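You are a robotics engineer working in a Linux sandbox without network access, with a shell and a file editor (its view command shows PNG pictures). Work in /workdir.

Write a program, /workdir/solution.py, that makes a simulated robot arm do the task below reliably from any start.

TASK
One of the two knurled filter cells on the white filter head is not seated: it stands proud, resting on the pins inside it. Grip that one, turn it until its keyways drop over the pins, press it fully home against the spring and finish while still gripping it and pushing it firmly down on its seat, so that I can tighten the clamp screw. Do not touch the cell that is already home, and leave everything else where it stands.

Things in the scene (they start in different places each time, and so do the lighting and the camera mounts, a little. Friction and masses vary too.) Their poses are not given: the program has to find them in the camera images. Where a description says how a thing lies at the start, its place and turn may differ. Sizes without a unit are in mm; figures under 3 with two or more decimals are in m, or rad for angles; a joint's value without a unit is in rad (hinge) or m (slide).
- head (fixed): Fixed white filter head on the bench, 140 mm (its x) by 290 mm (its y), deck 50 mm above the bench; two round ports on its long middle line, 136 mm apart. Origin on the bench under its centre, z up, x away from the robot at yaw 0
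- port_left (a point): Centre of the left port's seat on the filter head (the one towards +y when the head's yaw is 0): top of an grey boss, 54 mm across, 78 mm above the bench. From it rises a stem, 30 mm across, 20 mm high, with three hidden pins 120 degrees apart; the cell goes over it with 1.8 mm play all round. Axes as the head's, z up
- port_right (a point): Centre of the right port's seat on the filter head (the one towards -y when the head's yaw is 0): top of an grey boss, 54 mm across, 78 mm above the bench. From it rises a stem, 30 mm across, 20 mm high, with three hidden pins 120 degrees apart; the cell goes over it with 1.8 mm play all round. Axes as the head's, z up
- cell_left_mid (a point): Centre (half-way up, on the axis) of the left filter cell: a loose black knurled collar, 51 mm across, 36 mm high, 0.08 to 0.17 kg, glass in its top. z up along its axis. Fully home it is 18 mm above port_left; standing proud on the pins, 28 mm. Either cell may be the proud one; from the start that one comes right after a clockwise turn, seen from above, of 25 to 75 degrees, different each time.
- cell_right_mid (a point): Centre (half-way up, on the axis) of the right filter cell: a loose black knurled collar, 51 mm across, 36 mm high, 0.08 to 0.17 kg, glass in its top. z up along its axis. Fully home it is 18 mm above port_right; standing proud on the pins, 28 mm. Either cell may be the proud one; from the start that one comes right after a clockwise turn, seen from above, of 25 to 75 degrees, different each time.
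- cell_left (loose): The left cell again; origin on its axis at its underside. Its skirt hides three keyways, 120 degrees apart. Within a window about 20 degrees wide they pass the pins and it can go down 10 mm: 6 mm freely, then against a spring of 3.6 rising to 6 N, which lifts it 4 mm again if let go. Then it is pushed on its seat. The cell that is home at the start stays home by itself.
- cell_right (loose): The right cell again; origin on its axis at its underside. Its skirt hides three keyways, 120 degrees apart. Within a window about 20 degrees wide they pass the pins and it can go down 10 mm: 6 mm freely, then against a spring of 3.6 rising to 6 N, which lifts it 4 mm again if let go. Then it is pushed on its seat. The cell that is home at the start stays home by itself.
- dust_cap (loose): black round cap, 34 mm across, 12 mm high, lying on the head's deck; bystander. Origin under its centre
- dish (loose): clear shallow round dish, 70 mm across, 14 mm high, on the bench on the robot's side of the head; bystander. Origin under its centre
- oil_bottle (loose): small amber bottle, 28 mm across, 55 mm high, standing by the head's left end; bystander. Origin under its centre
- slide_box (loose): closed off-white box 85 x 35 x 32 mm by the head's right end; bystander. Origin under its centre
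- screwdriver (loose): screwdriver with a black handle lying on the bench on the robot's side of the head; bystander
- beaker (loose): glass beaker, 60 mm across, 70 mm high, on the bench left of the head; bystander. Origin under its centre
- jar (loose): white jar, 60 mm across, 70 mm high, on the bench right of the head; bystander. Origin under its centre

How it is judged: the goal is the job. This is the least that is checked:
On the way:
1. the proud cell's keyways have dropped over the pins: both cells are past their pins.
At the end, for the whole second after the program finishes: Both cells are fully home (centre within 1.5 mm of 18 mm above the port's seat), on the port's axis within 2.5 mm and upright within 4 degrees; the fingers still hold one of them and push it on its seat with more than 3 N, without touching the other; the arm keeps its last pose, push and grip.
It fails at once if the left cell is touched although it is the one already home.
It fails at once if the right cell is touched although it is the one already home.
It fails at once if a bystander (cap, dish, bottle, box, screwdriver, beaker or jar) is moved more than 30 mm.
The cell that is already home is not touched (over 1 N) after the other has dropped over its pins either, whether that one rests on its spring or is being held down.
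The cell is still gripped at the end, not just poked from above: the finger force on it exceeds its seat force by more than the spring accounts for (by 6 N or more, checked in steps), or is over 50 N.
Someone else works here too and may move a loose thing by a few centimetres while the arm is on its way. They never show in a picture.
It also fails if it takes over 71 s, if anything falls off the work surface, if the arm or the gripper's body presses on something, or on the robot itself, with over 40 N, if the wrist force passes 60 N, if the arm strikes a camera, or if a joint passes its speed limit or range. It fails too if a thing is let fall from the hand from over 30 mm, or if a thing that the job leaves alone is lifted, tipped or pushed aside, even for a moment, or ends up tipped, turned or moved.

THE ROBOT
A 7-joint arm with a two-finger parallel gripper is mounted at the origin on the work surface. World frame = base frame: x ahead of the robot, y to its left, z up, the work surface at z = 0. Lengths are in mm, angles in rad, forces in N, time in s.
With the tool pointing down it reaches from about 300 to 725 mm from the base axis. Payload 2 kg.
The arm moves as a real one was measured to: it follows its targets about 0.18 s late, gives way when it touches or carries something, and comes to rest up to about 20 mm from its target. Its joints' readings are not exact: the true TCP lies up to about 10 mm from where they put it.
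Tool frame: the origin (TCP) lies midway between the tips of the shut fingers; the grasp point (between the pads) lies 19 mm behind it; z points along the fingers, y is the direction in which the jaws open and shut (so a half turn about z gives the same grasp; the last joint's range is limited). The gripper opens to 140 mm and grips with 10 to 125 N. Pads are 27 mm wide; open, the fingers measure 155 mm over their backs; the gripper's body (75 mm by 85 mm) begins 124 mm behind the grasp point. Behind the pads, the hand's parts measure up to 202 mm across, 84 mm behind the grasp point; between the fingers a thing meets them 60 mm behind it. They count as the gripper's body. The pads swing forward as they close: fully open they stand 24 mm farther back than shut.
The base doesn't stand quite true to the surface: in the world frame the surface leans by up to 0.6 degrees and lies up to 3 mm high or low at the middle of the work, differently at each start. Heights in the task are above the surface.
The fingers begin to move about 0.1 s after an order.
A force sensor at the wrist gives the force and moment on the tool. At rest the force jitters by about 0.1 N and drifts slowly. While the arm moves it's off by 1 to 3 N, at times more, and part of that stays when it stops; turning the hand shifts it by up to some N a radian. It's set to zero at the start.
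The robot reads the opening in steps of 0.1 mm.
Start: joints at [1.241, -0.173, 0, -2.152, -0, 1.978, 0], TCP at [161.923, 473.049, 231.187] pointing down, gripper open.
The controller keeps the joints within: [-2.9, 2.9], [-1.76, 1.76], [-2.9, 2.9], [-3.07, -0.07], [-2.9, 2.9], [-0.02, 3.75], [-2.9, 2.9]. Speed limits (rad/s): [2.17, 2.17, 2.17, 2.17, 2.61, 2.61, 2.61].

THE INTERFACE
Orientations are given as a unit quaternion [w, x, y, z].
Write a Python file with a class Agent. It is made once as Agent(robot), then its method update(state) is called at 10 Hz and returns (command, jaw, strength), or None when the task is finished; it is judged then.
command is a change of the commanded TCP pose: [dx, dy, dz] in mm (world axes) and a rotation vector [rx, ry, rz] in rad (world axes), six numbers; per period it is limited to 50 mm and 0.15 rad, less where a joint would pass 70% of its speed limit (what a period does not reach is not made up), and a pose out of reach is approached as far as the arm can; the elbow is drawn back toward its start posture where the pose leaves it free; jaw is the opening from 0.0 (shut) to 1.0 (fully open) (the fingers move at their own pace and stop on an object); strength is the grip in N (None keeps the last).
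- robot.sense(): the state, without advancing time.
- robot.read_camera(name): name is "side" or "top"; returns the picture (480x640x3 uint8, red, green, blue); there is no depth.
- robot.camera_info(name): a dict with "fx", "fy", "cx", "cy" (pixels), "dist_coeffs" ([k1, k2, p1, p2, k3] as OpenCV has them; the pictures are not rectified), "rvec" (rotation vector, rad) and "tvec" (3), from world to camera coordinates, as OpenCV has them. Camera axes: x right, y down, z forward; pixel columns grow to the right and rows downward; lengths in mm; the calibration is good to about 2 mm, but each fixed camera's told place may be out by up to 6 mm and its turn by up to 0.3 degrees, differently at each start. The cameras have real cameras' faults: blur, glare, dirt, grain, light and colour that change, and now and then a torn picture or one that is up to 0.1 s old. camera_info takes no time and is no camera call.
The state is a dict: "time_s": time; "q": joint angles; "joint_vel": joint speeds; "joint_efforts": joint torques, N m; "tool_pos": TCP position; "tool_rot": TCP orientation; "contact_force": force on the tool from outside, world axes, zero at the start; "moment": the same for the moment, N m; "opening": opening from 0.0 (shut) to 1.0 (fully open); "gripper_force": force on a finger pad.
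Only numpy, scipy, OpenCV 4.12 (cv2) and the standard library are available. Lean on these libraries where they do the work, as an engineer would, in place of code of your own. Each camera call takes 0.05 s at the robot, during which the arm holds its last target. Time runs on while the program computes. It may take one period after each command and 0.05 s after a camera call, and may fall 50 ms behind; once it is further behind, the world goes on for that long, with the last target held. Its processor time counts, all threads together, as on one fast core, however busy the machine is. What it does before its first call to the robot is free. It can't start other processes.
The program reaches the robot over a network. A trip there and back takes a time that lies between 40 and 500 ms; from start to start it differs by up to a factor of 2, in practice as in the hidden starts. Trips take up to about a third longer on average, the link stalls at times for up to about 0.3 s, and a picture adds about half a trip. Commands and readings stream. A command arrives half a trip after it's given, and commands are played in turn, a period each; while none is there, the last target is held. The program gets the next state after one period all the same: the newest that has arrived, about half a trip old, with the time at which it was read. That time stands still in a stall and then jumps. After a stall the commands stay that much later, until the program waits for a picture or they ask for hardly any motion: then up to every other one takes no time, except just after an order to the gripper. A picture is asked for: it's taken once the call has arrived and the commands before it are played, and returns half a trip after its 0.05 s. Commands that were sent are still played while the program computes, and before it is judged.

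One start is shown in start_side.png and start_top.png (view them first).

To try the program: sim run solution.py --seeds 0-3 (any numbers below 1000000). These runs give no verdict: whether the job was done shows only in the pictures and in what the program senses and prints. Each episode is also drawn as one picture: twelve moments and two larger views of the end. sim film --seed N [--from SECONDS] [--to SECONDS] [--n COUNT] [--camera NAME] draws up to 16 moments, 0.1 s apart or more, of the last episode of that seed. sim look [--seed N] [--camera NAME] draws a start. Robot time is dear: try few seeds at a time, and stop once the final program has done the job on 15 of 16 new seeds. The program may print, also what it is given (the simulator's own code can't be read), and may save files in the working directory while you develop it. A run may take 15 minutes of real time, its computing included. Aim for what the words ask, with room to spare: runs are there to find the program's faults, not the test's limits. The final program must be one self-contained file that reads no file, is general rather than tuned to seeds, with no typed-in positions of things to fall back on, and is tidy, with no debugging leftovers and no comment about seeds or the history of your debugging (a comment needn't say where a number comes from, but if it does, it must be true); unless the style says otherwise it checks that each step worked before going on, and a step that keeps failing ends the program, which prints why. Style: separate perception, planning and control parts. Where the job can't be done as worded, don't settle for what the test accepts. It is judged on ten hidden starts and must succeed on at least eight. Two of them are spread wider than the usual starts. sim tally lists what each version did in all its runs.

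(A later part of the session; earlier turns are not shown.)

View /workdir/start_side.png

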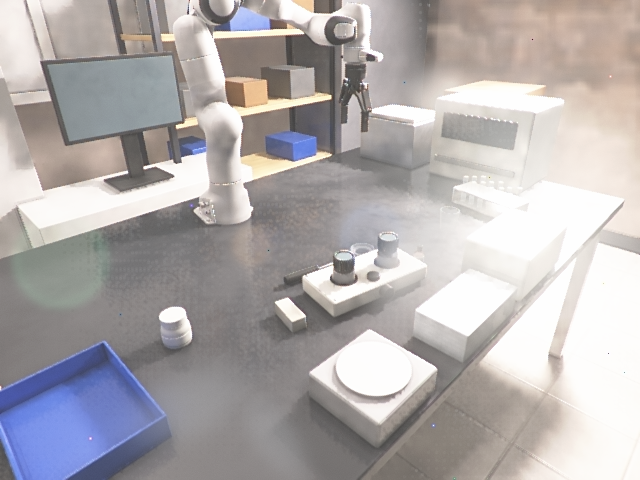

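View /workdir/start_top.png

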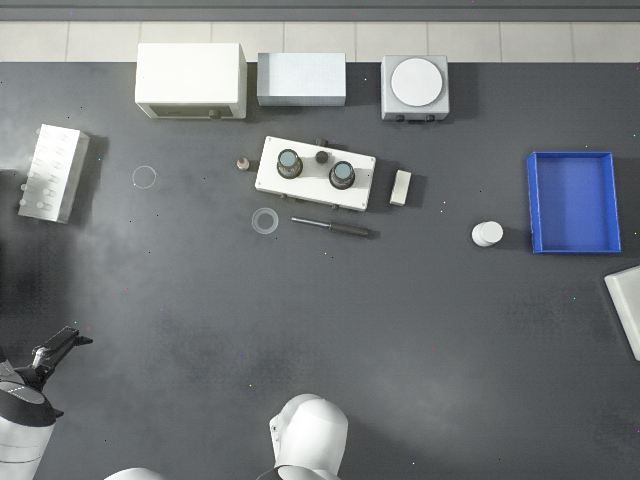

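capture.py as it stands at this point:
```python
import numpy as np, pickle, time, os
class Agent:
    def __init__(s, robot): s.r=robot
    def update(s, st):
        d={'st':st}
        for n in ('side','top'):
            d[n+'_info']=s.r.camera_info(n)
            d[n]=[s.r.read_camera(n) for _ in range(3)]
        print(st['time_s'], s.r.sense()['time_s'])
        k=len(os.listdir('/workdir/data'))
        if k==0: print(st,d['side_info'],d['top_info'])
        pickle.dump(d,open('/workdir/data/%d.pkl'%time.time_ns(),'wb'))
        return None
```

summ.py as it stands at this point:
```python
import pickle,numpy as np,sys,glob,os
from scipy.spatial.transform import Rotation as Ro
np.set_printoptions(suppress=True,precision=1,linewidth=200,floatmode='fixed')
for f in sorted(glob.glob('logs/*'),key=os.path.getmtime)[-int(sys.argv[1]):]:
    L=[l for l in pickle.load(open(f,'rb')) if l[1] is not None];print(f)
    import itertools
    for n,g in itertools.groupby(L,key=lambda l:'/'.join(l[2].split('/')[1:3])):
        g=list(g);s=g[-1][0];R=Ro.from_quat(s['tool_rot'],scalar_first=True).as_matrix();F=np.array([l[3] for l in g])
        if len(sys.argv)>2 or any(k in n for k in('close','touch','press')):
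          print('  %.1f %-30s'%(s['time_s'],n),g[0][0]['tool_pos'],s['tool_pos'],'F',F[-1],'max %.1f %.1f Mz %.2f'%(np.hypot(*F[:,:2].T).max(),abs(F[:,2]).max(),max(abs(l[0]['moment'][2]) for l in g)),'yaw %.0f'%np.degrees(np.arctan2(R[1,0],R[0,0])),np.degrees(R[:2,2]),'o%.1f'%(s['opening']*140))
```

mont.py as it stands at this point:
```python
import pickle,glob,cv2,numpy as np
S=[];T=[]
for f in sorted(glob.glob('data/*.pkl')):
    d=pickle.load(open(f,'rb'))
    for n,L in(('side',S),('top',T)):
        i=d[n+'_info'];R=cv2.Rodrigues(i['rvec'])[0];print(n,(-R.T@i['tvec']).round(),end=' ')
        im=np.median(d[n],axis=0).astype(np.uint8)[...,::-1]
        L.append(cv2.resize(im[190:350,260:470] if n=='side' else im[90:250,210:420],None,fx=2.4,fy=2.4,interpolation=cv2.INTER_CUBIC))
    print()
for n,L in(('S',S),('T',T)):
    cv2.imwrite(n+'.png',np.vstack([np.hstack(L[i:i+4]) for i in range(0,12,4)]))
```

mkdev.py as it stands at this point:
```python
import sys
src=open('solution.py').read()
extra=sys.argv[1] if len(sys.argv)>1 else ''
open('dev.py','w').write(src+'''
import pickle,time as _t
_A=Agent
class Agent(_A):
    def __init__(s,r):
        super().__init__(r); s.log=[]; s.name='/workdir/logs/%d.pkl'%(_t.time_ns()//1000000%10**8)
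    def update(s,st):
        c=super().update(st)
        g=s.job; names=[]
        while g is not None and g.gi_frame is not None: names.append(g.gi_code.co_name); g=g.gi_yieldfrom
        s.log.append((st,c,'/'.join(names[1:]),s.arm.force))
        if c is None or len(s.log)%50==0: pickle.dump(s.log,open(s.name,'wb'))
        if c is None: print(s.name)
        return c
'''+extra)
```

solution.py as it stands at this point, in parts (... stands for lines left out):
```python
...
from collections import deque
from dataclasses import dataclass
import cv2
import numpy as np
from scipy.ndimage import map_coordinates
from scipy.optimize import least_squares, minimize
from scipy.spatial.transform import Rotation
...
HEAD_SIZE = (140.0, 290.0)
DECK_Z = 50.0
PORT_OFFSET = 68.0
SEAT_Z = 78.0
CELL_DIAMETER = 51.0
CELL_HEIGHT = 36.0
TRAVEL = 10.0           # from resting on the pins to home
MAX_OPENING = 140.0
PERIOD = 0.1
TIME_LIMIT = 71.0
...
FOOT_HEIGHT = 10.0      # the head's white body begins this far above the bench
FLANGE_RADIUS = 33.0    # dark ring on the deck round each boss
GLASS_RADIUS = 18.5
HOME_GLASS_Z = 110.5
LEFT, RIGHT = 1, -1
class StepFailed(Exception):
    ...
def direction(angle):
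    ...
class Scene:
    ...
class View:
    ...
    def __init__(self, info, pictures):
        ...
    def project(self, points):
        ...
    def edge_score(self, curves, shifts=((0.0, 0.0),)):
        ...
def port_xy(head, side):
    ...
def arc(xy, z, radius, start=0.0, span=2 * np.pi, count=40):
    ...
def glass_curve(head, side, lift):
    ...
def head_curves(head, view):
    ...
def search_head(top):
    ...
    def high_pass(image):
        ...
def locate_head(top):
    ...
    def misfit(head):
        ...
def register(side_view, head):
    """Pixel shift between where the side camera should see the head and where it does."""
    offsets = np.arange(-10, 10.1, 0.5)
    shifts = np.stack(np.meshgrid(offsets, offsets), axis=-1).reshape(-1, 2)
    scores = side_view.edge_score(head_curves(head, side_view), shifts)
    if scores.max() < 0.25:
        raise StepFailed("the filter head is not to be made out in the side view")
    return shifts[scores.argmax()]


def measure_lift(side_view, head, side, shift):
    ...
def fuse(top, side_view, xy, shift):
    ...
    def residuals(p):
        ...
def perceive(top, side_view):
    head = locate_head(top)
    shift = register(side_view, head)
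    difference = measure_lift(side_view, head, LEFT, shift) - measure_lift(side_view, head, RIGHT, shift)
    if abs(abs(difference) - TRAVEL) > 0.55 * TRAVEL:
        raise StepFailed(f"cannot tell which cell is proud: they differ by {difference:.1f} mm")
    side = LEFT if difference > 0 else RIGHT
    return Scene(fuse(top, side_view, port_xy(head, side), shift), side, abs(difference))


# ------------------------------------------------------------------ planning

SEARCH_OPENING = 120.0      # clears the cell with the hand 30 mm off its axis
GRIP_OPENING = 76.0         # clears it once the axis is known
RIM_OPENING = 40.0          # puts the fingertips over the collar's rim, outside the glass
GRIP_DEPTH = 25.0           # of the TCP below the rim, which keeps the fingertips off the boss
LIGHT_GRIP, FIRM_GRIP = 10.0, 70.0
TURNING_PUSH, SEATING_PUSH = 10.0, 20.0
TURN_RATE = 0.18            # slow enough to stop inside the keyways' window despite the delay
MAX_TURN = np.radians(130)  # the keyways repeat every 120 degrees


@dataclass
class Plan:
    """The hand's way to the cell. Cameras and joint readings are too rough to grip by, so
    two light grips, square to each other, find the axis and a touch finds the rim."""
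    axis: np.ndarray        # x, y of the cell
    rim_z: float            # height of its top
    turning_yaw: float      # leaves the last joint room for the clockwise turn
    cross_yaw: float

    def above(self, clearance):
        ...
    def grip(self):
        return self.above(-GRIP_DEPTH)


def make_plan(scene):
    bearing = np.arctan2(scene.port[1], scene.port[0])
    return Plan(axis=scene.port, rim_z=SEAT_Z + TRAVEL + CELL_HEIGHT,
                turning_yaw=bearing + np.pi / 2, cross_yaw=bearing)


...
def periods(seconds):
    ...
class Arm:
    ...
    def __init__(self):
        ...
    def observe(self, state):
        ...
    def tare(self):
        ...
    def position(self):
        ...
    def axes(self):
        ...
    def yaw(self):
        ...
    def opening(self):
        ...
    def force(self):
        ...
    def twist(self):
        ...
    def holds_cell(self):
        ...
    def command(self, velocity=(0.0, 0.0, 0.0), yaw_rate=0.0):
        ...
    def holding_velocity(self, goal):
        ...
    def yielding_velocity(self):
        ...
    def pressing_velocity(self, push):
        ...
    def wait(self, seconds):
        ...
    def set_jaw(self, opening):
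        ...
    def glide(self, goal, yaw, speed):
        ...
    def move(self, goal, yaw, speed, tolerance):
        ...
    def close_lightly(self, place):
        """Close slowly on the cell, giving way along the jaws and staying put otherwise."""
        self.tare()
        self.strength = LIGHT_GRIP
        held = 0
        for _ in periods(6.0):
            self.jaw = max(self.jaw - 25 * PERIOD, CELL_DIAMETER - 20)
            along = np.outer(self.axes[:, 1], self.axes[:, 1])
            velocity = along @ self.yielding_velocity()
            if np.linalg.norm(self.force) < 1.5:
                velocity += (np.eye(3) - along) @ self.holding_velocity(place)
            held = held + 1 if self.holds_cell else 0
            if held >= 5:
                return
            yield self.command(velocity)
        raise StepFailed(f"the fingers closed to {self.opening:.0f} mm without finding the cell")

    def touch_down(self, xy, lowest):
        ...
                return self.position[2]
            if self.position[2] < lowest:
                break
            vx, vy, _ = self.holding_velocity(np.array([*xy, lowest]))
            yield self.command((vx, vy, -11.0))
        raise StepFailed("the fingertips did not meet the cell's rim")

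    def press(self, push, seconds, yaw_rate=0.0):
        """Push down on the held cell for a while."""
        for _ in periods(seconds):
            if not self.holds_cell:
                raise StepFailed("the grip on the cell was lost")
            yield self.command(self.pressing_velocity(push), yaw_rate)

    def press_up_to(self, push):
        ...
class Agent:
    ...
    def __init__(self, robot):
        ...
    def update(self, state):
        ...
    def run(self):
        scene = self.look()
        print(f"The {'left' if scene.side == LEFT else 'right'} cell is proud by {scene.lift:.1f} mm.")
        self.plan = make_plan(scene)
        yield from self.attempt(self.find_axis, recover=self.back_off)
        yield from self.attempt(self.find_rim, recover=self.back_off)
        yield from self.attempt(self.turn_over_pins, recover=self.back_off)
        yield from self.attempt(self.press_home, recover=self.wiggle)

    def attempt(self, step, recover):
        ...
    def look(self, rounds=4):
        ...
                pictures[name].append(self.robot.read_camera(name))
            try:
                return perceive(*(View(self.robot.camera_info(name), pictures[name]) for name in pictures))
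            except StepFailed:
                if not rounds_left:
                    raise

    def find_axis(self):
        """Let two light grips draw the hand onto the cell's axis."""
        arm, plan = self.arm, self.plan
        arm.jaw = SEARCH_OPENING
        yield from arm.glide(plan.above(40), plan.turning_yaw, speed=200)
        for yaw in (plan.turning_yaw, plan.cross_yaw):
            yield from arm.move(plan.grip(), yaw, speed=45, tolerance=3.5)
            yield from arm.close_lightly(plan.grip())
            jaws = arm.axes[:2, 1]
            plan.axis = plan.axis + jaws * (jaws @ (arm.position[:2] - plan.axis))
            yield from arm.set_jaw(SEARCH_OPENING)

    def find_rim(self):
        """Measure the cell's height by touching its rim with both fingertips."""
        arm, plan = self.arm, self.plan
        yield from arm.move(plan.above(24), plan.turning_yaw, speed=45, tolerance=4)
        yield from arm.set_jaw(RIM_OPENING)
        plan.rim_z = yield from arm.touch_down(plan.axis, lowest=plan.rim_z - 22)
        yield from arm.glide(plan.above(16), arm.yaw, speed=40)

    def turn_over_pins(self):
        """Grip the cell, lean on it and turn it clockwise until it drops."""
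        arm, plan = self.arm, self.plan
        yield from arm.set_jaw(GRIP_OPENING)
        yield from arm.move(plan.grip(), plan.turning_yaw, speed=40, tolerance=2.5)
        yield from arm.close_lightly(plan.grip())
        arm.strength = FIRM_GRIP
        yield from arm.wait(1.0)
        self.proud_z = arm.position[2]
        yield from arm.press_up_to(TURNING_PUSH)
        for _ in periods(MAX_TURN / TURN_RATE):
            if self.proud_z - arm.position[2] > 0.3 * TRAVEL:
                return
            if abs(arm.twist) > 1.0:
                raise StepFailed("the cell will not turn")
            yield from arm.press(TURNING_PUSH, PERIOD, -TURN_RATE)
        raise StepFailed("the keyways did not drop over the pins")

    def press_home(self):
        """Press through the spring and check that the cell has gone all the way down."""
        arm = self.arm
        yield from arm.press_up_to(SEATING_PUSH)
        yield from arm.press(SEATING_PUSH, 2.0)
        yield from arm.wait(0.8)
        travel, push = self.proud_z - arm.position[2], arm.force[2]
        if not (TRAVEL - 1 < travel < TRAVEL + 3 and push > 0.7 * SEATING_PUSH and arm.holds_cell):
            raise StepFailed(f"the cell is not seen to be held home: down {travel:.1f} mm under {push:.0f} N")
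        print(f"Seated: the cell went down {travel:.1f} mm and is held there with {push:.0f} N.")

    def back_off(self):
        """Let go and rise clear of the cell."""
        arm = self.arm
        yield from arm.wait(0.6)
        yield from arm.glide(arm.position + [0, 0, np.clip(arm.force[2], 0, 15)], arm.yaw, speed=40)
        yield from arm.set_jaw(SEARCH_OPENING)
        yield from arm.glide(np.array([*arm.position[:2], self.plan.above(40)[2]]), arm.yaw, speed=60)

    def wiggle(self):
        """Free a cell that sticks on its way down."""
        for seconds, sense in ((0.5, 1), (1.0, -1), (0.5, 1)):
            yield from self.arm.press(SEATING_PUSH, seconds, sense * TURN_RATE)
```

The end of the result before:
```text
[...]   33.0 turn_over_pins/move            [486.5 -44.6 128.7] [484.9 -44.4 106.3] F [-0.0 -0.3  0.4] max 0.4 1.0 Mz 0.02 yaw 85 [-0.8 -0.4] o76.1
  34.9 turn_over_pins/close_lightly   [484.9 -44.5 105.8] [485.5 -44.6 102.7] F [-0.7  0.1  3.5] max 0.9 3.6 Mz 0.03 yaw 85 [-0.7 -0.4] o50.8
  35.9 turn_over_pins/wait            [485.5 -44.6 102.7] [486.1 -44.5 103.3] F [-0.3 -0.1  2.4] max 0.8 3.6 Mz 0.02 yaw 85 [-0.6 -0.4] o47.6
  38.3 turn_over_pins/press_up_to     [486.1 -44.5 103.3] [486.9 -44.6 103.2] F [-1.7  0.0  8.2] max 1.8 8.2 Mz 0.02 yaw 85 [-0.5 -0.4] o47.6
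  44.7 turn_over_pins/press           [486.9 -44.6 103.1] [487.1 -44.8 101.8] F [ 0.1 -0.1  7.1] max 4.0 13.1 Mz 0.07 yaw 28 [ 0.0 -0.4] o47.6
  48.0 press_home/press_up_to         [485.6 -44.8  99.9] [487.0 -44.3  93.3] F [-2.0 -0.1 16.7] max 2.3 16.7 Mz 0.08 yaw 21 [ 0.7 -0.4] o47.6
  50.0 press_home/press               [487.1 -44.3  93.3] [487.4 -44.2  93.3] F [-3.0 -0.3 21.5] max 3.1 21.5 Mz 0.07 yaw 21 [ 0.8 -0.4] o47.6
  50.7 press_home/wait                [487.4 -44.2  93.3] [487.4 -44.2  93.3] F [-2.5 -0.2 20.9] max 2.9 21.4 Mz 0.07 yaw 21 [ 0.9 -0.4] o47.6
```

```bash
cd /workdir; python3 - <<'E'
s=open('solution.py').read()
s=s.replace('''        yield from arm.glide(plan.above(16), arm.yaw, speed=40)
''','''        yield from arm.ease_off()
''')
s=s.replace('''    def press(self, push''','''    def ease_off(self):
        """Rise until the hand no longer leans on anything."""
        yield from self.wait(0.3)
        for _ in periods(2.5):
            yield self.command((0.0, 0.0, 20.0))
            if self.force[2] < 1.5:
                break
        yield from self.wait(0.3)

    def press(self, push''')
s=s.replace('''        yield from arm.wait(0.6)
        yield from arm.glide(arm.position + [0, 0, np.clip(arm.force[2], 0, 15)], arm.yaw, speed=40)
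''','''        yield from arm.ease_off()
''')
s=s.replace('''        yield from arm.press_up_to(TURNING_PUSH)
        for _ in periods(MAX_TURN / TURN_RATE):
            if self.proud_z - arm.position[2] > 0.3 * TRAVEL:
''','''        yield from arm.press_up_to(TURNING_PUSH)
        if self.travel() < DROP:
            self.proud_z = arm.position[2]      # the push has taken up the grip's slack
        for _ in periods(MAX_TURN / TURN_RATE):
            if self.travel() >= DROP:
''')
s=s.replace("travel, push = self.proud_z - arm.position[2], arm","travel, push = self.travel(), arm")
s=s.replace('''    def find_axis(self):''','''    def travel(self):
        """How far the gripped cell has gone down from its rest on the pins."""
        return self.proud_z - self.arm.position[2]

    def find_axis(self):''')
s=s.replace("MAX_TURN =","DROP = 3.0                  # sinking this far shows that the keyways have found the pins\nMAX_TURN =")
open('solution.py','w').write(s)
E
sim run capture.py --seeds 100-131 | grep -c ran
cat > t4.py <<'E'
import pickle,glob
from solution import *
np.set_printoptions(suppress=True,precision=2,linewidth=200)
out=[]
for f in sorted(glob.glob('data/*.pkl'))[12:]:
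    d=pickle.load(open(f,'rb'));top=View(d['top_info'],d['top']);sv=View(d['side_info'],d['side'])
    h=locate_head(top);sh=register(sv,h);l=[measure_lift(sv,h,s,sh) for s in(1,-1)]
    sc=perceive(top,sv)
    print(h,sh,np.array([top.edge_score(head_curves(h,top))[0],sv.edge_score(head_curves(h,sv),[sh])[0]]+[sv.edge_score([glass_curve(h,s,x)],[sh])[0] for s,x in zip((1,-1),l)]),np.array(l),sc.lift,sc.port-port_xy(h,sc.side))
    c=sv.project([*h[:2],80])[0].round().astype(int)-[45,38]
    im=cv2.resize(d['side'][0][c[1]:c[1]+76,c[0]:c[0]+90,::-1],None,fx=3.5,fy=3.5,interpolation=cv2.INTER_CUBIC)
    p=((sv.project([*port_xy(h,sc.side),121])[0]+sh-c+.5)*3.5).astype(int);cv2.circle(im,tuple(map(int,p)),3,(0,0,255),-1);out.append(im)
out+=[out[0]*0]*(-len(out)%6)
cv2.imwrite('z.png',np.vstack([np.hstack(out[i:i+6]) for i in range(0,len(out),6)]))
E
python3 t4.py
```

View /workdir/z.png

```text
32
[636.82 147.88  -0.15] [-4.   2.5] [1.07 0.77 0.9  0.94] [10.5 -1. ] 11.5 [-3.06 -4.7 ]
[595.84  37.65  -0.32] [1. 1.] [1.14 0.67 0.94 0.96] [-0.5 10. ] 10.5 [1.66 0.18]
[ 659.64 -150.2     0.06] [-2.   1.5] [1.07 0.77 0.93 0.88] [ 9.  -0.5] 9.5 [-0.69 -2.85]
[450.53  49.63   0.25] [-3.5 -2. ] [1.14 0.77 0.78 0.78] [ 0.  10.5] 10.5 [-4.4  -1.84]
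[662.51 141.62  -0.  ] [-4.   0.5] [1.11 0.81 0.91 0.9 ] [10.5  0. ] 10.5 [-4.23 -3.22]
[612.79 -46.09  -0.26] [0. 0.] [1.09 0.93 0.94 0.93] [-1. 10.] 11.0 [0. 0.]
[686.38 -15.29  -0.02] [1.5 0.5] [1.05 0.79 1.   0.93] [-1.5  8.5] 10.0 [1.93 0.86]
[557.72   0.06   0.16] [-1.5 -0.5] [1.09 0.41 0.68 0.64] [ 2.5 -6. ] 8.5 [-1.8  -1.01]
[649.66 107.     0.  ] [4.  0.5] [1.08 0.81 0.97 0.93] [ 0.5 10.5] 10.0 [4.58 2.86]
[662.89  74.39  -0.11] [ 2.5 -2. ] [1.02 0.84 0.93 0.89] [11.  -0.5] 11.5 [1.36 3.25]
[611.66 -31.45  -0.11] [ 3.  -3.5] [1.09 0.73 0.95 0.9 ] [-2. 10.] 12.0 [0.02 5.38]
[ 500.47 -207.48    0.11] [ 1.5 -1.5] [1.14 0.81 0.87 0.87] [-0.5 10. ] 10.5 [-0.05  2.59]
[ 560.95 -123.89    0.07] [-4. -1.] [1.08 0.88 0.9  0.87] [ 9.5 -1. ] 10.5 [-4.5  -2.94]
[ 502.28 -212.32    0.15] [ 2.  -2.5] [1.14 0.86 1.02 0.94] [ 1.  11.5] 10.5 [-0.56  3.72]
[487.35 148.15  -0.33] [-1.5  2.5] [1.15 0.86 0.82 0.78] [-1.  10.5] 11.5 [ 0.04 -2.68]
[548.65 139.18   0.22] [1.  3.5] [0.99 0.82 0.95 0.76] [11. -1.] 12.0 [ 2.83 -1.19]
[452.66  -4.27   0.31] [0. 1.] [1.17 0.89 0.98 0.82] [11. -1.] 12.0 [ 0.58 -0.51]
[497.78  15.7   -0.1 ] [1.  0.5] [1.12 0.88 0.86 0.8 ] [11. -1.] 12.0 [1.26 0.56]
[557.38 224.49  -0.21] [2.  0.5] [1.14 0.8  0.84 0.83] [10.5 -2. ] 12.5 [2.41 1.31]
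[495.9  -26.91  -0.25] [0.5 1. ] [1.2  0.88 1.04 1.01] [1.5 9.5] 8.0 [ 1.11 -0.21]
[ 621.64 -160.5     0.05] [4.  1.5] [1.09 0.82 0.84 0.8 ] [10. -1.] 11.0 [5.05 2.34]
[499.28 -70.24  -0.2 ] [2.  1.5] [1.11 0.93 0.95 0.96] [-0.5 10. ] 10.5 [2.93 0.76]
[ 551.74 -165.91    0.11] [0.5 2.5] [1.08 0.79 0.95 0.92] [-1.5  9. ] 10.5 [ 2.53 -1.54]
[ 545.53 -102.27   -0.22] [-2.5 -1. ] [1.03 0.94 1.   1.02] [11.5  1. ] 10.5 [-3.11 -1.55]
[673.57 -41.12   0.18] [-3. -3.] [1.07 0.79 1.01 0.89] [-1.5  8.5] 10.0 [-5.23 -0.17]
[648.13  77.58  -0.23] [2. 0.] [1.03 0.84 0.96 0.89] [ 9.5 -0.5] 10.0 [2.17 1.57]
[558.3  103.39   0.34] [-1.5  0.5] [1.15 0.64 0.98 0.9 ] [-1. 10.] 11.0 [-1.15 -1.63]
[ 485.33 -131.9     0.29] [-2.  -2.5] [1.13 0.88 1.03 0.91] [ 0.5 10. ] 9.5 [-3.66  0.03]
[614.36  28.69  -0.06] [-1.5  2.5] [1.14 0.66 0.98 0.98] [-1.  9.] 10.0 [ 0.35 -3.1 ]
[452.53  -9.88   0.28] [0.5 0. ] [1.16 0.79 0.75 0.78] [ 9.5 -0.5] 10.0 [0.46 0.44]
[510.15 -94.45  -0.06] [-2.5  1. ] [1.13 0.89 0.88 0.83] [ 2. 11.] 9.0 [-1.39 -3.12]
[580.32  35.49  -0.24] [2.5 0.5] [1.04 0.87 0.88 0.91] [-1.  10.5] 11.5 [2.75 1.87]
```

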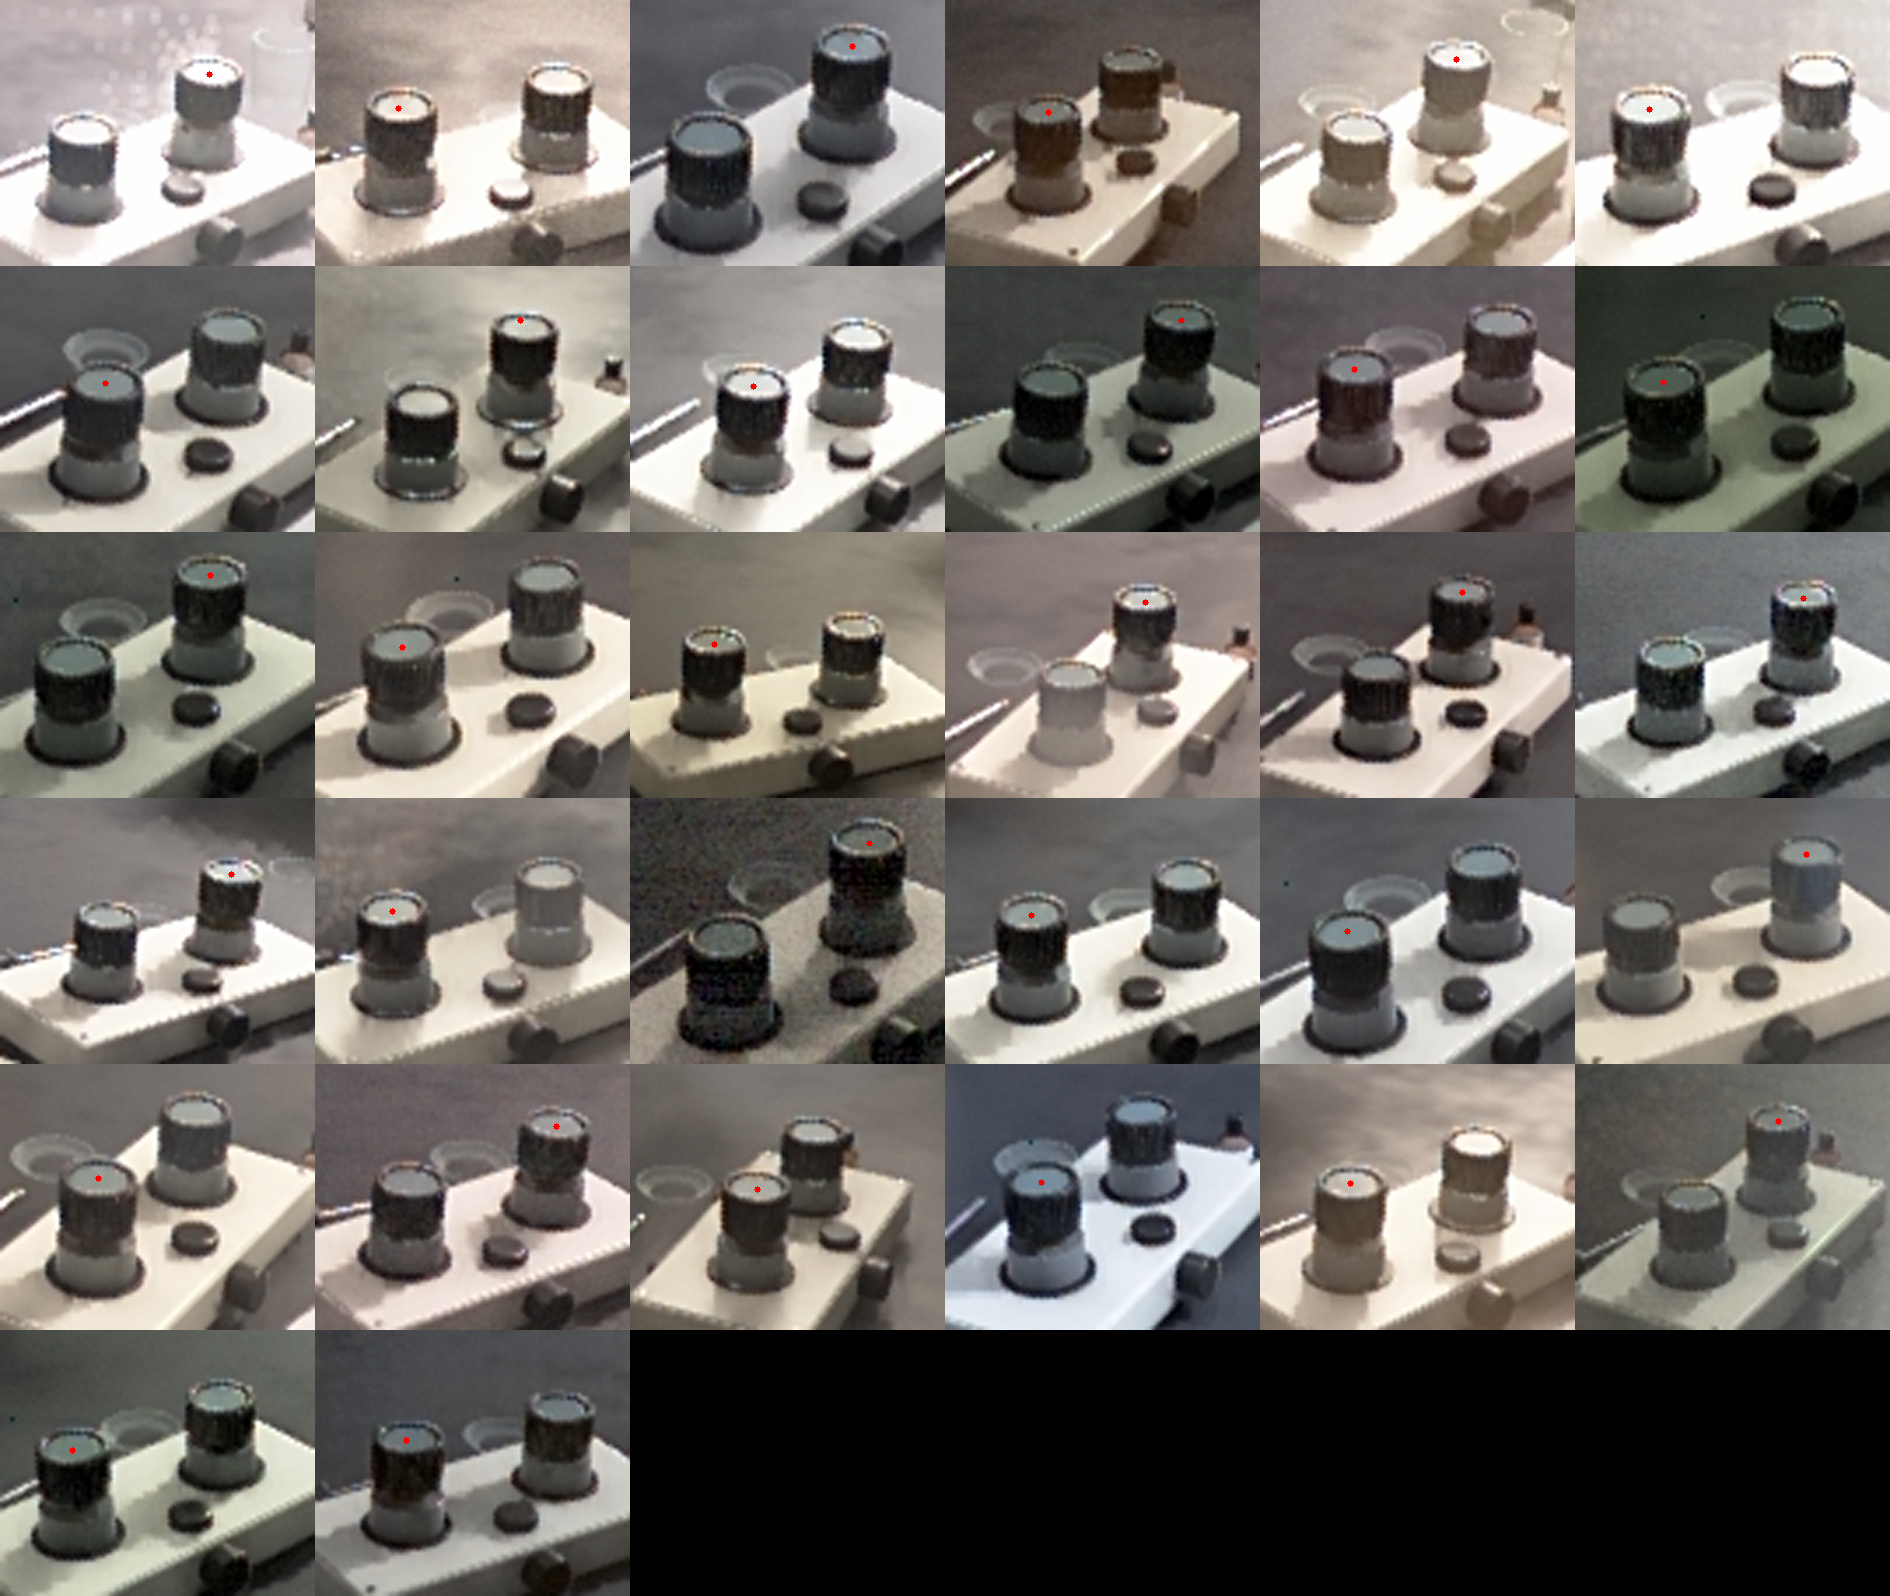

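```bash
cd /workdir; python3 - <<'E'
s=open('solution.py').read()
s=s.replace('''    scores = side_view.edge_score(head_curves(head, side_view), shifts)
    if scores.max() < 0.25:
''','''    glasses = [side_view.edge_score([glass_curve(head, proud, TRAVEL), glass_curve(head, -proud, 0)], shifts)
               for proud in (LEFT, RIGHT)]
    scores = (side_view.edge_score(head_curves(head, side_view), shifts) + np.max(glasses, axis=0)) / 2
    if scores.max() < 0.3:
''')
open('solution.py','w').write(s)
E
python3 t4.py | sed -n 6,9p
cat > t5.py <<'E'
import pickle,glob
from solution import *
rng=np.random.default_rng(0);res={'ok':0,'wrong':0,'refuse':0};lf=[]
yy,xx=np.mgrid[:480,:640]
for f in sorted(glob.glob('data/*.pkl')):
    d=pickle.load(open(f,'rb'));V={n:View(d[n+'_info'],d[n]) for n in('top','side')};ref=perceive(V['top'],V['side']);lf.append(ref.lift)
    for k in range(3):
        W={}
        for n in V:
            c=V[n].project([*ref.port,90])[0]+rng.normal(0,25,2);a=rng.uniform(.4,.85)*np.exp(-((xx-c[0])**2+(yy-c[1])**2)/2/rng.uniform(15,80)**2)[...,None]
            b=rng.uniform(.3,1.3)
            W[n]=View(d[n+'_info'],[np.clip(cv2.GaussianBlur(p,(0,0),b)*(1-a)+270*a+rng.normal(0,5,p.shape),0,255).astype(np.uint8) for p in d[n]])
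        try:
            s=perceive(W['top'],W['side']);res['ok' if s.side==ref.side and np.linalg.norm(s.port-ref.port)<4 else 'wrong']+=1
        except StepFailed as e: res['refuse']+=1;print(f,e)
print(res,min(lf),max(lf))
E
python3 t5.py; python3 mkdev.py; sim run dev.py --seeds 104-107; python3 summ.py 4
```

```text
[612.79 -46.09  -0.26] [0. 0.] [1.09 0.93 0.94 0.93] [-1. 10.] 11.0 [0. 0.]
[686.38 -15.29  -0.02] [1.5 1. ] [1.05 0.78 1.   0.93] [ 0. 10.] 10.0 [2.34 0.45]
[557.72   0.06   0.16] [0. 2.] [1.09 0.4  0.83 0.95] [10.   0.5] 9.5 [ 1.31 -1.21]
[649.66 107.     0.  ] [4.  0.5] [1.08 0.81 0.97 0.93] [ 0.5 10.5] 10.0 [4.58 2.86]
{'ok': 132, 'wrong': 0, 'refuse': 0} 8.0 12.5
seed 104: ran (50.11 s, 0.23 s of it while the program computed)
  peaks (forces smoothed over 0.04 s; joint_speed as a share of its limit): {'wrist_N': 19.36, 'joint_speed': 0.52}
  printed:
    The right cell is proud by 11.0 mm.
    Seated: the cell went down 10.0 mm and is held there with 19 N.
    /workdir/logs/22304488.pkl
seed 105: ran (46.22 s, 0.2 s of it while the program computed)
  peaks (forces smoothed over 0.04 s; joint_speed as a share of its limit): {'wrist_N': 19.28, 'joint_speed': 0.5}
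  printed:
    The left cell is proud by 10.5 mm.
    Seated: the cell went down 10.2 mm and is held there with 19 N.
    /workdir/logs/22304566.pkl
seed 106: ran (52.43 s, 0.19 s of it while the program computed)
  peaks (forces smoothed over 0.04 s; joint_speed as a share of its limit): {'wrist_N': 18.94, 'joint_speed': 0.51}
  printed:
    The right cell is proud by 10.0 mm.
    Seated: the cell went down 10.1 mm and is held there with 19 N.
    /workdir/logs/22304488.pkl
seed 107: ran (53.21 s, 0.22 s of it while the program computed)
  peaks (forces smoothed over 0.04 s; joint_speed as a share of its limit): {'wrist_N': 19.65, 'joint_speed': 0.51}
  printed:
    The left cell is proud by 9.5 mm.
    Seated: the cell went down 10.1 mm and is held there with 19 N.
    /workdir/logs/22304488.pkl
seed 104 drawn, picture: /workdir/pics/film_54_104.png
seed 105 drawn, picture: /workdir/pics/film_54_105.png
seed 106 drawn, picture: /workdir/pics/film_54_106.png
seed 107 drawn, picture: /workdir/pics/film_54_107.png
4 run
logs/21483655.pkl
  12.1 find_axis/close_lightly        [633.5 -15.7 101.7] [632.4 -19.1  98.5] F [-2.5  0.1  3.5] max 3.4 3.5 Mz 0.02 yaw 90 [-0.9  0.8] o51.1
  19.2 find_axis/close_lightly        [633.3 -21.5  99.4] [633.4 -24.3  99.6] F [-0.0 -2.4  0.1] max 2.4 0.4 Mz 0.03 yaw -1 [-0.6 -0.2] o50.8
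  27.4 find_rim/touch_down            [632.2 -26.5 147.2] [631.1 -24.8 126.1] F [-1.0 -0.2  3.2] max 1.0 3.2 Mz 0.02 yaw 87 [-0.7 -0.4] o40.0
  33.2 turn_over_pins/close_lightly   [634.6 -24.5  99.9] [632.5 -24.6  99.7] F [-0.8  0.1 -0.6] max 1.3 0.9 Mz 0.02 yaw 88 [-1.0 -0.5] o50.8
  37.1 turn_over_pins/press_up_to     [632.4 -24.6 101.5] [632.2 -24.6  99.9] F [-2.4  0.0  8.5] max 2.5 8.5 Mz 0.02 yaw 88 [-0.8 -0.6] o47.7
  43.3 turn_over_pins/press           [632.2 -24.6  99.8] [632.2 -24.5  98.7] F [-0.7  0.4  8.3] max 2.5 10.1 Mz 0.06 yaw 32 [ 0.1 -0.3] o47.7
  46.3 press_home/press_up_to         [631.7 -24.4  97.9] [630.1 -24.5  89.8] F [-3.2 -0.4 16.9] max 3.2 16.9 Mz 0.08 yaw 26 [ 0.2 -0.3] o47.7
  48.3 press_home/press               [630.1 -24.5  89.8] [630.0 -24.4  89.8] F [-1.9 -0.4 18.9] max 3.3 18.9 Mz 0.08 yaw 26 [ 0.8 -0.1] o47.7
  49.1 press_home/wait                [630.0 -24.4  89.8] [630.0 -24.4  89.8] F [-1.8 -0.4 19.2] max 2.0 19.2 Mz 0.09 yaw 26 [ 0.9 -0.0] o47.7
logs/21483652.pkl
  12.9 find_axis/close_lightly        [485.1 -40.0  99.6] [485.1 -39.5  99.3] F [ 0.9  0.0 -1.4] max 1.0 1.4 Mz 0.02 yaw 85 [-0.5 -0.8] o51.1
  19.7 find_axis/close_lightly        [485.2 -39.9  99.5] [485.4 -44.5 100.9] F [ 0.0 -1.4 -0.3] max 1.8 0.5 Mz 0.04 yaw -3 [-0.3 -0.5] o50.5
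  28.9 find_rim/touch_down            [485.0 -46.0 150.3] [486.3 -44.9 128.7] F [-0.9 -0.1  3.4] max 0.9 3.4 Mz 0.02 yaw 84 [-0.6 -0.4] o40.0
  34.9 turn_over_pins/close_lightly   [484.9 -44.5 105.8] [485.5 -44.6 102.7] F [-0.7  0.1  3.5] max 0.9 3.6 Mz 0.03 yaw 85 [-0.7 -0.4] o50.8
  38.3 turn_over_pins/press_up_to     [486.1 -44.5 103.3] [486.9 -44.6 103.2] F [-1.7  0.0  8.2] max 1.8 8.2 Mz 0.02 yaw 85 [-0.5 -0.4] o47.6
  44.7 turn_over_pins/press           [486.9 -44.6 103.1] [487.1 -44.8 101.8] F [ 0.1 -0.1  7.1] max 4.0 13.1 Mz 0.07 yaw 28 [ 0.0 -0.4] o47.6
  48.0 press_home/press_up_to         [485.6 -44.8  99.9] [487.0 -44.3  93.3] F [-2.0 -0.1 16.7] max 2.3 16.7 Mz 0.08 yaw 21 [ 0.7 -0.4] o47.6
  50.0 press_home/press               [487.1 -44.3  93.3] [487.4 -44.2  93.3] F [-3.0 -0.3 21.5] max 3.1 21.5 Mz 0.07 yaw 21 [ 0.8 -0.4] o47.6
  50.7 press_home/wait                [487.4 -44.2  93.3] [487.4 -44.2  93.3] F [-2.5 -0.2 20.9] max 2.9 21.4 Mz 0.07 yaw 21 [ 0.9 -0.4] o47.6
logs/22304566.pkl
  11.1 find_axis/close_lightly        [657.6 209.2 102.4] [659.7 206.8  98.7] F [-0.2  0.1  2.0] max 0.4 2.0 Mz 0.02 yaw 108 [-0.7  0.4] o50.7
  18.3 find_axis/close_lightly        [661.3 204.0  99.6] [661.9 199.3  98.9] F [-0.4 -2.0  1.5] max 5.8 3.1 Mz 0.03 yaw 18 [-0.5 -0.4] o50.5
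  26.4 find_rim/touch_down            [666.0 195.5 148.1] [660.5 198.4 127.9] F [ 0.0 -0.3  3.2] max 0.5 3.4 Mz 0.02 yaw 106 [-0.2 -0.7] o40.0
  32.4 turn_over_pins/close_lightly   [661.9 199.4 104.9] [662.4 199.5 102.1] F [-0.4  0.1  1.9] max 0.5 1.9 Mz 0.02 yaw 107 [-0.5 -0.7] o50.7
  35.9 turn_over_pins/press_up_to     [662.6 199.9 102.7] [662.6 199.8 102.5] F [-2.0 -0.4  8.3] max 2.0 8.3 Mz 0.02 yaw 107 [-0.4 -0.7] o47.6
  38.8 turn_over_pins/press           [662.6 199.8 102.5] [664.9 199.4 101.3] F [-0.4 -0.5  8.3] max 2.3 10.1 Mz 0.08 yaw 86 [-0.0 -0.3] o47.6
  41.8 press_home/press_up_to         [663.3 199.6  96.1] [663.4 199.7  92.2] F [-2.5 -1.2 16.8] max 2.7 16.8 Mz 0.08 yaw 80 [-0.0 -0.3] o47.6
  43.8 press_home/press               [663.4 199.7  92.2] [663.3 199.8  92.3] F [-1.7 -0.9 18.9] max 2.8 18.9 Mz 0.06 yaw 79 [0.4 0.0] o47.6
  44.6 press_home/wait                [663.3 199.8  92.3] [663.3 199.9  92.3] F [-1.4 -0.9 19.1] max 1.8 19.2 Mz 0.05 yaw 79 [0.5 0.1] o47.6
logs/22304488.pkl
  13.6 find_axis/close_lightly        [690.1 -79.6 101.3] [689.7 -82.8  99.9] F [-0.3  0.1 -1.6] max 1.0 3.5 Mz 0.02 yaw 85 [-0.5  0.7] o50.8
  21.3 find_axis/close_lightly        [690.6 -82.7 102.2] [690.4 -85.0  99.3] F [-1.6 -1.4 -0.1] max 4.5 2.2 Mz 0.06 yaw -7 [-0.4  0.0] o50.8
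  29.6 find_rim/touch_down            [692.8 -89.5 149.7] [686.1 -85.0 127.5] F [-0.5 -0.0  3.2] max 0.5 3.2 Mz 0.02 yaw 81 [-0.8 -0.5] o40.0
  35.0 turn_over_pins/close_lightly   [690.6 -84.5 104.4] [690.4 -85.4 103.4] F [-2.1  0.5  3.6] max 2.1 3.8 Mz 0.02 yaw 83 [-0.9 -0.5] o51.0
  38.0 turn_over_pins/press_up_to     [690.0 -85.3 104.0] [690.0 -85.3 103.8] F [-2.4  0.5  8.2] max 2.5 8.2 Mz 0.02 yaw 83 [-0.9 -0.5] o47.4
  44.7 turn_over_pins/press           [690.0 -85.3 103.8] [689.2 -86.5 101.4] F [1.7 0.7 0.6] max 2.7 10.2 Mz 0.07 yaw 22 [-0.1 -0.3] o47.4
  47.9 press_home/press_up_to         [688.6 -85.9  95.8] [688.4 -85.5  93.8] F [-2.7 -0.4 16.9] max 3.0 16.9 Mz 0.09 yaw 16 [ 0.3 -0.1] o47.4
  49.9 press_home/press               [688.4 -85.5  93.8] [688.3 -85.4  93.6] F [-1.8 -0.5 18.9] max 2.7 18.9 Mz 0.10 yaw 16 [0.9 0.1] o47.4
  50.7 press_home/wait                [688.3 -85.4  93.6] [688.3 -85.4  93.6] F [-1.7 -0.6 19.2] max 1.8 19.2 Mz 0.10 yaw 16 [1.0 0.2] o47.4
```

```bash
cd /workdir; sed -i "s#(_t.time_ns()//1000000%10\*\*8)#int.from_bytes(__import__('os').urandom(4),'big')#" mkdev.py
python3 mkdev.py "
_mp=make_plan
def make_plan(sc):
    p=_mp(sc); p.axis=p.axis+[-13,13]; p.rim_z-=7; return p
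"; cp dev.py dev_off.py
python3 mkdev.py "
_t1=_A.turn_over_pins; _p1=_A.press_home; _n={'t':0,'p':0}
def turn_over_pins(s):
    _n['t']+=1
    for k,c in enumerate(_t1(s)):
        if _n['t']==1 and s.proud_z is not None and s.arm.force[2]>8: raise StepFailed('injected')
        yield c
def press_home(s):
    _n['p']+=1
    if _n['p']==1: raise StepFailed('injected')
    yield from _p1(s)
_A.turn_over_pins=turn_over_pins;_A.press_home=press_home
"; cp dev.py dev_fail.py
sim run dev_off.py --seeds 0-1; sim run dev_fail.py --seeds 105; python3 summ.py 3
```

```text
seed 0: ran (55.11 s, 0.17 s of it while the program computed)
  peaks (forces smoothed over 0.04 s; joint_speed as a share of its limit): {'wrist_N': 21.96, 'joint_speed': 0.52}
  printed:
    The left cell is proud by 11.5 mm.
    Seated: the cell went down 9.9 mm and is held there with 21 N.
    /workdir/logs/3538977872.pkl
seed 1: ran (29.64 s, 0.17 s of it while the program computed)
  peaks (forces smoothed over 0.04 s; joint_speed as a share of its limit): {'wrist_N': 5.69, 'joint_speed': 0.35}
  printed:
    The left cell is proud by 12.5 mm.
    Trying again: the fingers closed to 31 mm without finding the cell.
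    Stopped: the fingers closed to 36 mm without finding the cell.
    /workdir/logs/2975664809.pkl
seed 0 drawn, picture: /workdir/pics/film_56_0.png
seed 1 drawn, picture: /workdir/pics/film_56_1.png
2 run
seed 105: ran (62.46 s, 0.2 s of it while the program computed)
  peaks (forces smoothed over 0.04 s; joint_speed as a share of its limit): {'wrist_N': 19.62, 'joint_speed': 0.5}
  printed:
    The left cell is proud by 10.5 mm.
    Trying again: injected.
    Trying again: injected.
    Seated: the cell went down 10.2 mm and is held there with 19 N.
    /workdir/logs/2081811095.pkl
seed 105 drawn, picture: /workdir/pics/film_57_105.png
1 run
logs/2975664809.pkl
  13.8 find_axis/close_lightly        [586.3 138.8  94.7] [601.2 145.9  95.1] F [0.9 2.5 2.3] max 6.3 2.4 Mz 0.08 yaw 102 [1.2 1.4] o31.1
  28.1 find_axis/close_lightly        [583.0 135.8  90.5] [602.5 142.5  96.9] F [0.6 1.8 2.2] max 6.5 2.2 Mz 0.08 yaw 102 [0.9 1.0] o35.8
logs/3538977872.pkl
  12.8 find_axis/close_lightly        [472.6 -27.1  93.7] [485.7 -25.0  96.0] F [ 4.4  0.7 -0.8] max 8.8 1.4 Mz 0.19 yaw 86 [ 1.5 -0.7] o48.8
  19.6 find_axis/close_lightly        [482.0 -28.3  91.7] [488.7 -44.1  95.6] F [-0.9 -5.4  4.5] max 9.4 7.7 Mz 0.11 yaw -4 [ 0.8 -1.1] o51.0
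  27.7 find_rim/touch_down            [484.7 -43.3 141.8] [483.3 -44.1 128.8] F [-0.9  0.0  3.2] max 0.9 3.2 Mz 0.03 yaw 84 [-0.5 -0.6] o40.0
  35.2 turn_over_pins/close_lightly   [482.6 -43.7 105.5] [485.2 -43.8 100.8] F [-0.4 -0.1  0.3] max 0.8 0.8 Mz 0.02 yaw 85 [-0.6 -0.6] o50.8
  39.7 turn_over_pins/press_up_to     [487.2 -43.9 102.9] [487.0 -44.0 101.1] F [-2.4  0.1  8.3] max 2.4 8.3 Mz 0.02 yaw 85 [-0.4 -0.6] o47.7
  47.4 turn_over_pins/press           [487.0 -44.0 101.1] [486.8 -44.3  98.5] F [ 2.1 -1.5 -0.3] max 3.7 13.0 Mz 0.07 yaw 15 [ 0.1 -0.4] o47.7
  50.6 press_home/press_up_to         [486.1 -44.5  94.1] [487.5 -44.1  91.3] F [-2.3 -0.2 16.7] max 2.3 16.7 Mz 0.05 yaw 8 [ 0.7 -0.4] o47.7
  52.6 press_home/press               [487.7 -44.1  91.3] [488.3 -44.1  91.2] F [-3.0 -0.4 21.4] max 3.1 21.4 Mz 0.07 yaw 8 [ 0.9 -0.4] o47.7
  53.4 press_home/wait                [488.3 -44.1  91.2] [488.3 -44.1  91.2] F [-2.5 -0.2 21.1] max 3.0 21.5 Mz 0.08 yaw 8 [ 1.0 -0.4] o47.7
logs/2081811095.pkl
  11.1 find_axis/close_lightly        [657.6 209.2 102.4] [659.7 206.8  98.7] F [-0.2  0.1  2.0] max 0.4 2.0 Mz 0.02 yaw 108 [-0.7  0.4] o50.7
  18.3 find_axis/close_lightly        [661.3 204.0  99.6] [661.9 199.3  98.9] F [-0.4 -2.0  1.5] max 5.8 3.1 Mz 0.03 yaw 18 [-0.5 -0.4] o50.5
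  26.4 find_rim/touch_down            [666.0 195.5 148.1] [660.5 198.4 127.9] F [ 0.0 -0.3  3.2] max 0.5 3.4 Mz 0.02 yaw 106 [-0.2 -0.7] o40.0
  56.9 wiggle/press                   [663.5 199.4  94.5] [665.2 200.1  93.0] F [-2.3 -1.1 13.2] max 2.5 13.2 Mz 0.06 yaw 75 [ 0.1 -0.2] o47.4
  60.8 press_home/press_home          [665.2 200.1  93.0] [664.8 200.5  92.9] F [-1.1 -1.1 19.3] max 3.1 19.3 Mz 0.09 yaw 77 [0.7 0.2] o47.4
```

```bash
cd /workdir; python3 - <<'E'
s=open('solution.py').read()
s=s.replace('''    cross_yaw: float
''','''    centring_yaws: list     # of the two light grips, in order
''')
s=s.replace("turning_yaw=bearing + np.pi / 2, cross_yaw=bearing)","turning_yaw=bearing + np.pi / 2, centring_yaws=[bearing + np.pi / 2, bearing])")
s=s.replace('''        yield from arm.glide(plan.above(40), plan.turning_yaw, speed=200)
        for yaw in (plan.turning_yaw, plan.cross_yaw):
            yield from arm.move(plan.grip(), yaw, speed=45, tolerance=3.5)
            yield from arm.close_lightly(plan.grip())
            jaws = arm.axes[:2, 1]
            plan.axis = plan.axis + jaws * (jaws @ (arm.position[:2] - plan.axis))
''','''        yield from arm.glide(plan.above(40), plan.centring_yaws[0], speed=200)
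        for yaw in plan.centring_yaws:
            yield from arm.move(plan.grip(), yaw, speed=45, tolerance=3.5)
            yield from arm.close_lightly(plan.grip())
            plan.centre_between(arm.position[:2], jaws=arm.axes[:2, 1])
''')
s=s.replace('''        return self.above(-GRIP_DEPTH)
''','''        return self.above(-GRIP_DEPTH)

    def centre_between(self, xy, jaws):
        """Correct the axis from a grip, which only tells its place along the jaws."""
        self.axis = self.axis + jaws * (jaws @ (xy - self.axis))
''')
s=s.replace("self.find_axis, recover=self.back_off","self.find_axis, recover=self.swap_grips")
s=s.replace('''    def wiggle(self):''','''    def swap_grips(self):
        """A grip misses when the cell lies beside the pads, so begin with the other one."""
        self.plan.centre_between(self.arm.position[:2], jaws=self.arm.axes[:2, 1])
        self.plan.centring_yaws.reverse()
        yield from self.back_off()

    def wiggle(self):''')
s=s.replace('''            if held >= 5:
                return
''','''            if held >= 5:
                return
            if self.opening < CELL_DIAMETER - 12:
                break
''')
open('solution.py','w').write(s)
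E
python3 mkdev.py "
_mp=make_plan
def make_plan(sc):
    p=_mp(sc); p.axis=p.axis+[-13,13]; p.rim_z-=7; return p
"; cp dev.py dev_off.py; sim run dev_off.py --seeds 1; python3 summ.py 1 all
```

```text
seed 1: ran (60.65 s, 0.17 s of it while the program computed)
  peaks (forces smoothed over 0.04 s; joint_speed as a share of its limit): {'wrist_N': 19.41, 'joint_speed': 0.52}
  printed:
    The left cell is proud by 12.5 mm.
    Trying again: the fingers closed to 38 mm without finding the cell.
    Seated: the cell went down 10.2 mm and is held there with 19 N.
    /workdir/logs/1717318613.pkl
seed 1 drawn, picture: /workdir/pics/film_58_1.png
1 run
logs/1717318613.pkl
  5.2 find_axis/glide                [161.7 472.4 230.0] [581.7 134.2 152.9] F [0.1 0.3 0.2] max 1.3 1.4 Mz 0.02 yaw 101 [ 0.4 -0.5] o120.0
  7.8 find_axis/move                 [581.9 135.5 153.0] [586.1 139.6  94.9] F [0.2 0.1 0.3] max 0.7 0.7 Mz 0.02 yaw 101 [-0.9  0.3] o120.0
  11.3 find_axis/close_lightly        [586.3 138.8  94.7] [597.9 143.3  95.2] F [4.8 3.6 1.1] max 6.0 1.9 Mz 0.07 yaw 102 [1.0 1.1] o40.6
  14.7 swap_grips/back_off            [598.6 143.7  95.6] [595.8 138.4 154.0] F [ 0.1  0.2 -0.4] max 6.3 1.8 Mz 0.08 yaw 102 [0.1 0.9] o120.0
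  17.1 find_axis/glide                [595.7 138.3 154.0] [599.6 133.4 158.7] F [-0.7 -0.1 -0.3] max 1.0 1.2 Mz 0.02 yaw 13 [0.6 0.2] o120.0
  20.0 find_axis/move                 [599.6 133.4 158.7] [598.0 139.2  96.0] F [-0.4 -0.1 -0.0] max 0.9 0.5 Mz 0.02 yaw 11 [-0.7  0.1] o120.0
  23.4 find_axis/close_lightly        [598.2 139.1  94.9] [606.5 113.7  94.0] F [ 0.1 -3.6  3.6] max 7.9 6.3 Mz 0.05 yaw 11 [ 0.0 -1.4] o51.0
  24.0 find_axis/set_jaw              [606.5 113.6  94.0] [604.1 121.0  91.8] F [0.2 0.7 0.1] max 3.3 3.6 Mz 0.02 yaw 11 [-0.2 -1.0] o106.6
  27.1 find_axis/move                 [603.8 121.9  91.4] [605.0 117.0  91.9] F [ 0.5  0.5 -0.0] max 1.2 0.8 Mz 0.02 yaw 100 [-0.5  0.3] o120.0
  30.5 find_axis/close_lightly        [605.2 115.6  91.7] [608.8 113.8  92.0] F [1.8 0.3 0.3] max 5.7 0.5 Mz 0.02 yaw 100 [ 0.2 -0.6] o51.0
  31.1 find_axis/set_jaw              [608.8 113.8  92.0] [608.7 113.9  91.9] F [-0.1 -0.0  0.1] max 1.8 0.6 Mz 0.02 yaw 100 [ 0.2 -0.6] o104.5
  33.4 find_rim/move                  [608.7 113.9  91.9] [609.0 113.8 136.9] F [-0.2 -0.2 -0.1] max 0.5 0.8 Mz 0.02 yaw 101 [ 0.4 -0.7] o120.0
  34.0 find_rim/set_jaw               [609.0 113.9 137.2] [609.2 114.1 139.4] F [-0.0 -0.2 -0.3] max 0.3 0.4 Mz 0.01 yaw 101 [ 0.4 -0.7] o66.4
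  36.9 find_rim/touch_down            [609.2 114.1 139.4] [605.5 113.6 125.3] F [-0.8 -0.1  3.2] max 0.8 3.2 Mz 0.02 yaw 101 [-0.6 -0.8] o40.0
  38.4 find_rim/ease_off              [605.7 113.6 125.2] [608.7 114.0 126.6] F [ 0.1 -0.2  0.4] max 1.2 5.3 Mz 0.02 yaw 101 [-0.2 -0.8] o40.0
  38.9 turn_over_pins/set_jaw         [610.0 114.2 127.8] [611.2 114.4 128.9] F [0.1 0.0 0.4] max 0.3 0.4 Mz 0.01 yaw 101 [ 0.1 -0.7] o70.7
  41.3 turn_over_pins/move            [611.2 114.4 128.9] [608.5 114.1 102.9] F [0.1 0.2 0.5] max 0.4 0.9 Mz 0.02 yaw 102 [-0.7 -0.8] o76.1
  43.0 turn_over_pins/close_lightly   [608.5 114.0 102.2] [609.1 114.1  99.7] F [-0.7 -0.3  2.6] max 1.3 2.7 Mz 0.02 yaw 102 [-0.6 -0.8] o50.8
  44.0 turn_over_pins/wait            [609.0 114.1  99.7] [609.4 114.3 100.3] F [-0.3 -0.1  1.8] max 3.0 2.7 Mz 0.03 yaw 102 [-0.5 -0.8] o47.6
  46.4 turn_over_pins/press_up_to     [609.4 114.3 100.3] [609.4 114.3 100.1] F [-2.3 -0.5  8.3] max 2.3 8.3 Mz 0.02 yaw 102 [-0.5 -0.8] o47.6
  53.2 turn_over_pins/press           [609.4 114.3 100.1] [613.5 113.6  99.1] F [-0.1 -0.2  8.4] max 2.6 10.6 Mz 0.07 yaw 39 [ 0.3 -0.3] o47.6
  56.3 press_home/press_up_to         [611.7 113.4  96.9] [611.2 113.4  89.9] F [-2.7 -1.0 16.9] max 3.0 16.9 Mz 0.08 yaw 34 [ 0.5 -0.2] o47.6
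  58.3 press_home/press               [611.2 113.4  89.9] [611.1 113.5  89.9] F [-1.8 -0.6 19.0] max 2.9 19.0 Mz 0.10 yaw 33 [0.9 0.0] o47.6
  59.1 press_home/wait                [611.1 113.5  89.9] [611.1 113.5  89.9] F [-1.6 -0.6 19.1] max 1.9 19.2 Mz 0.09 yaw 33 [1.0 0.1] o47.6
```

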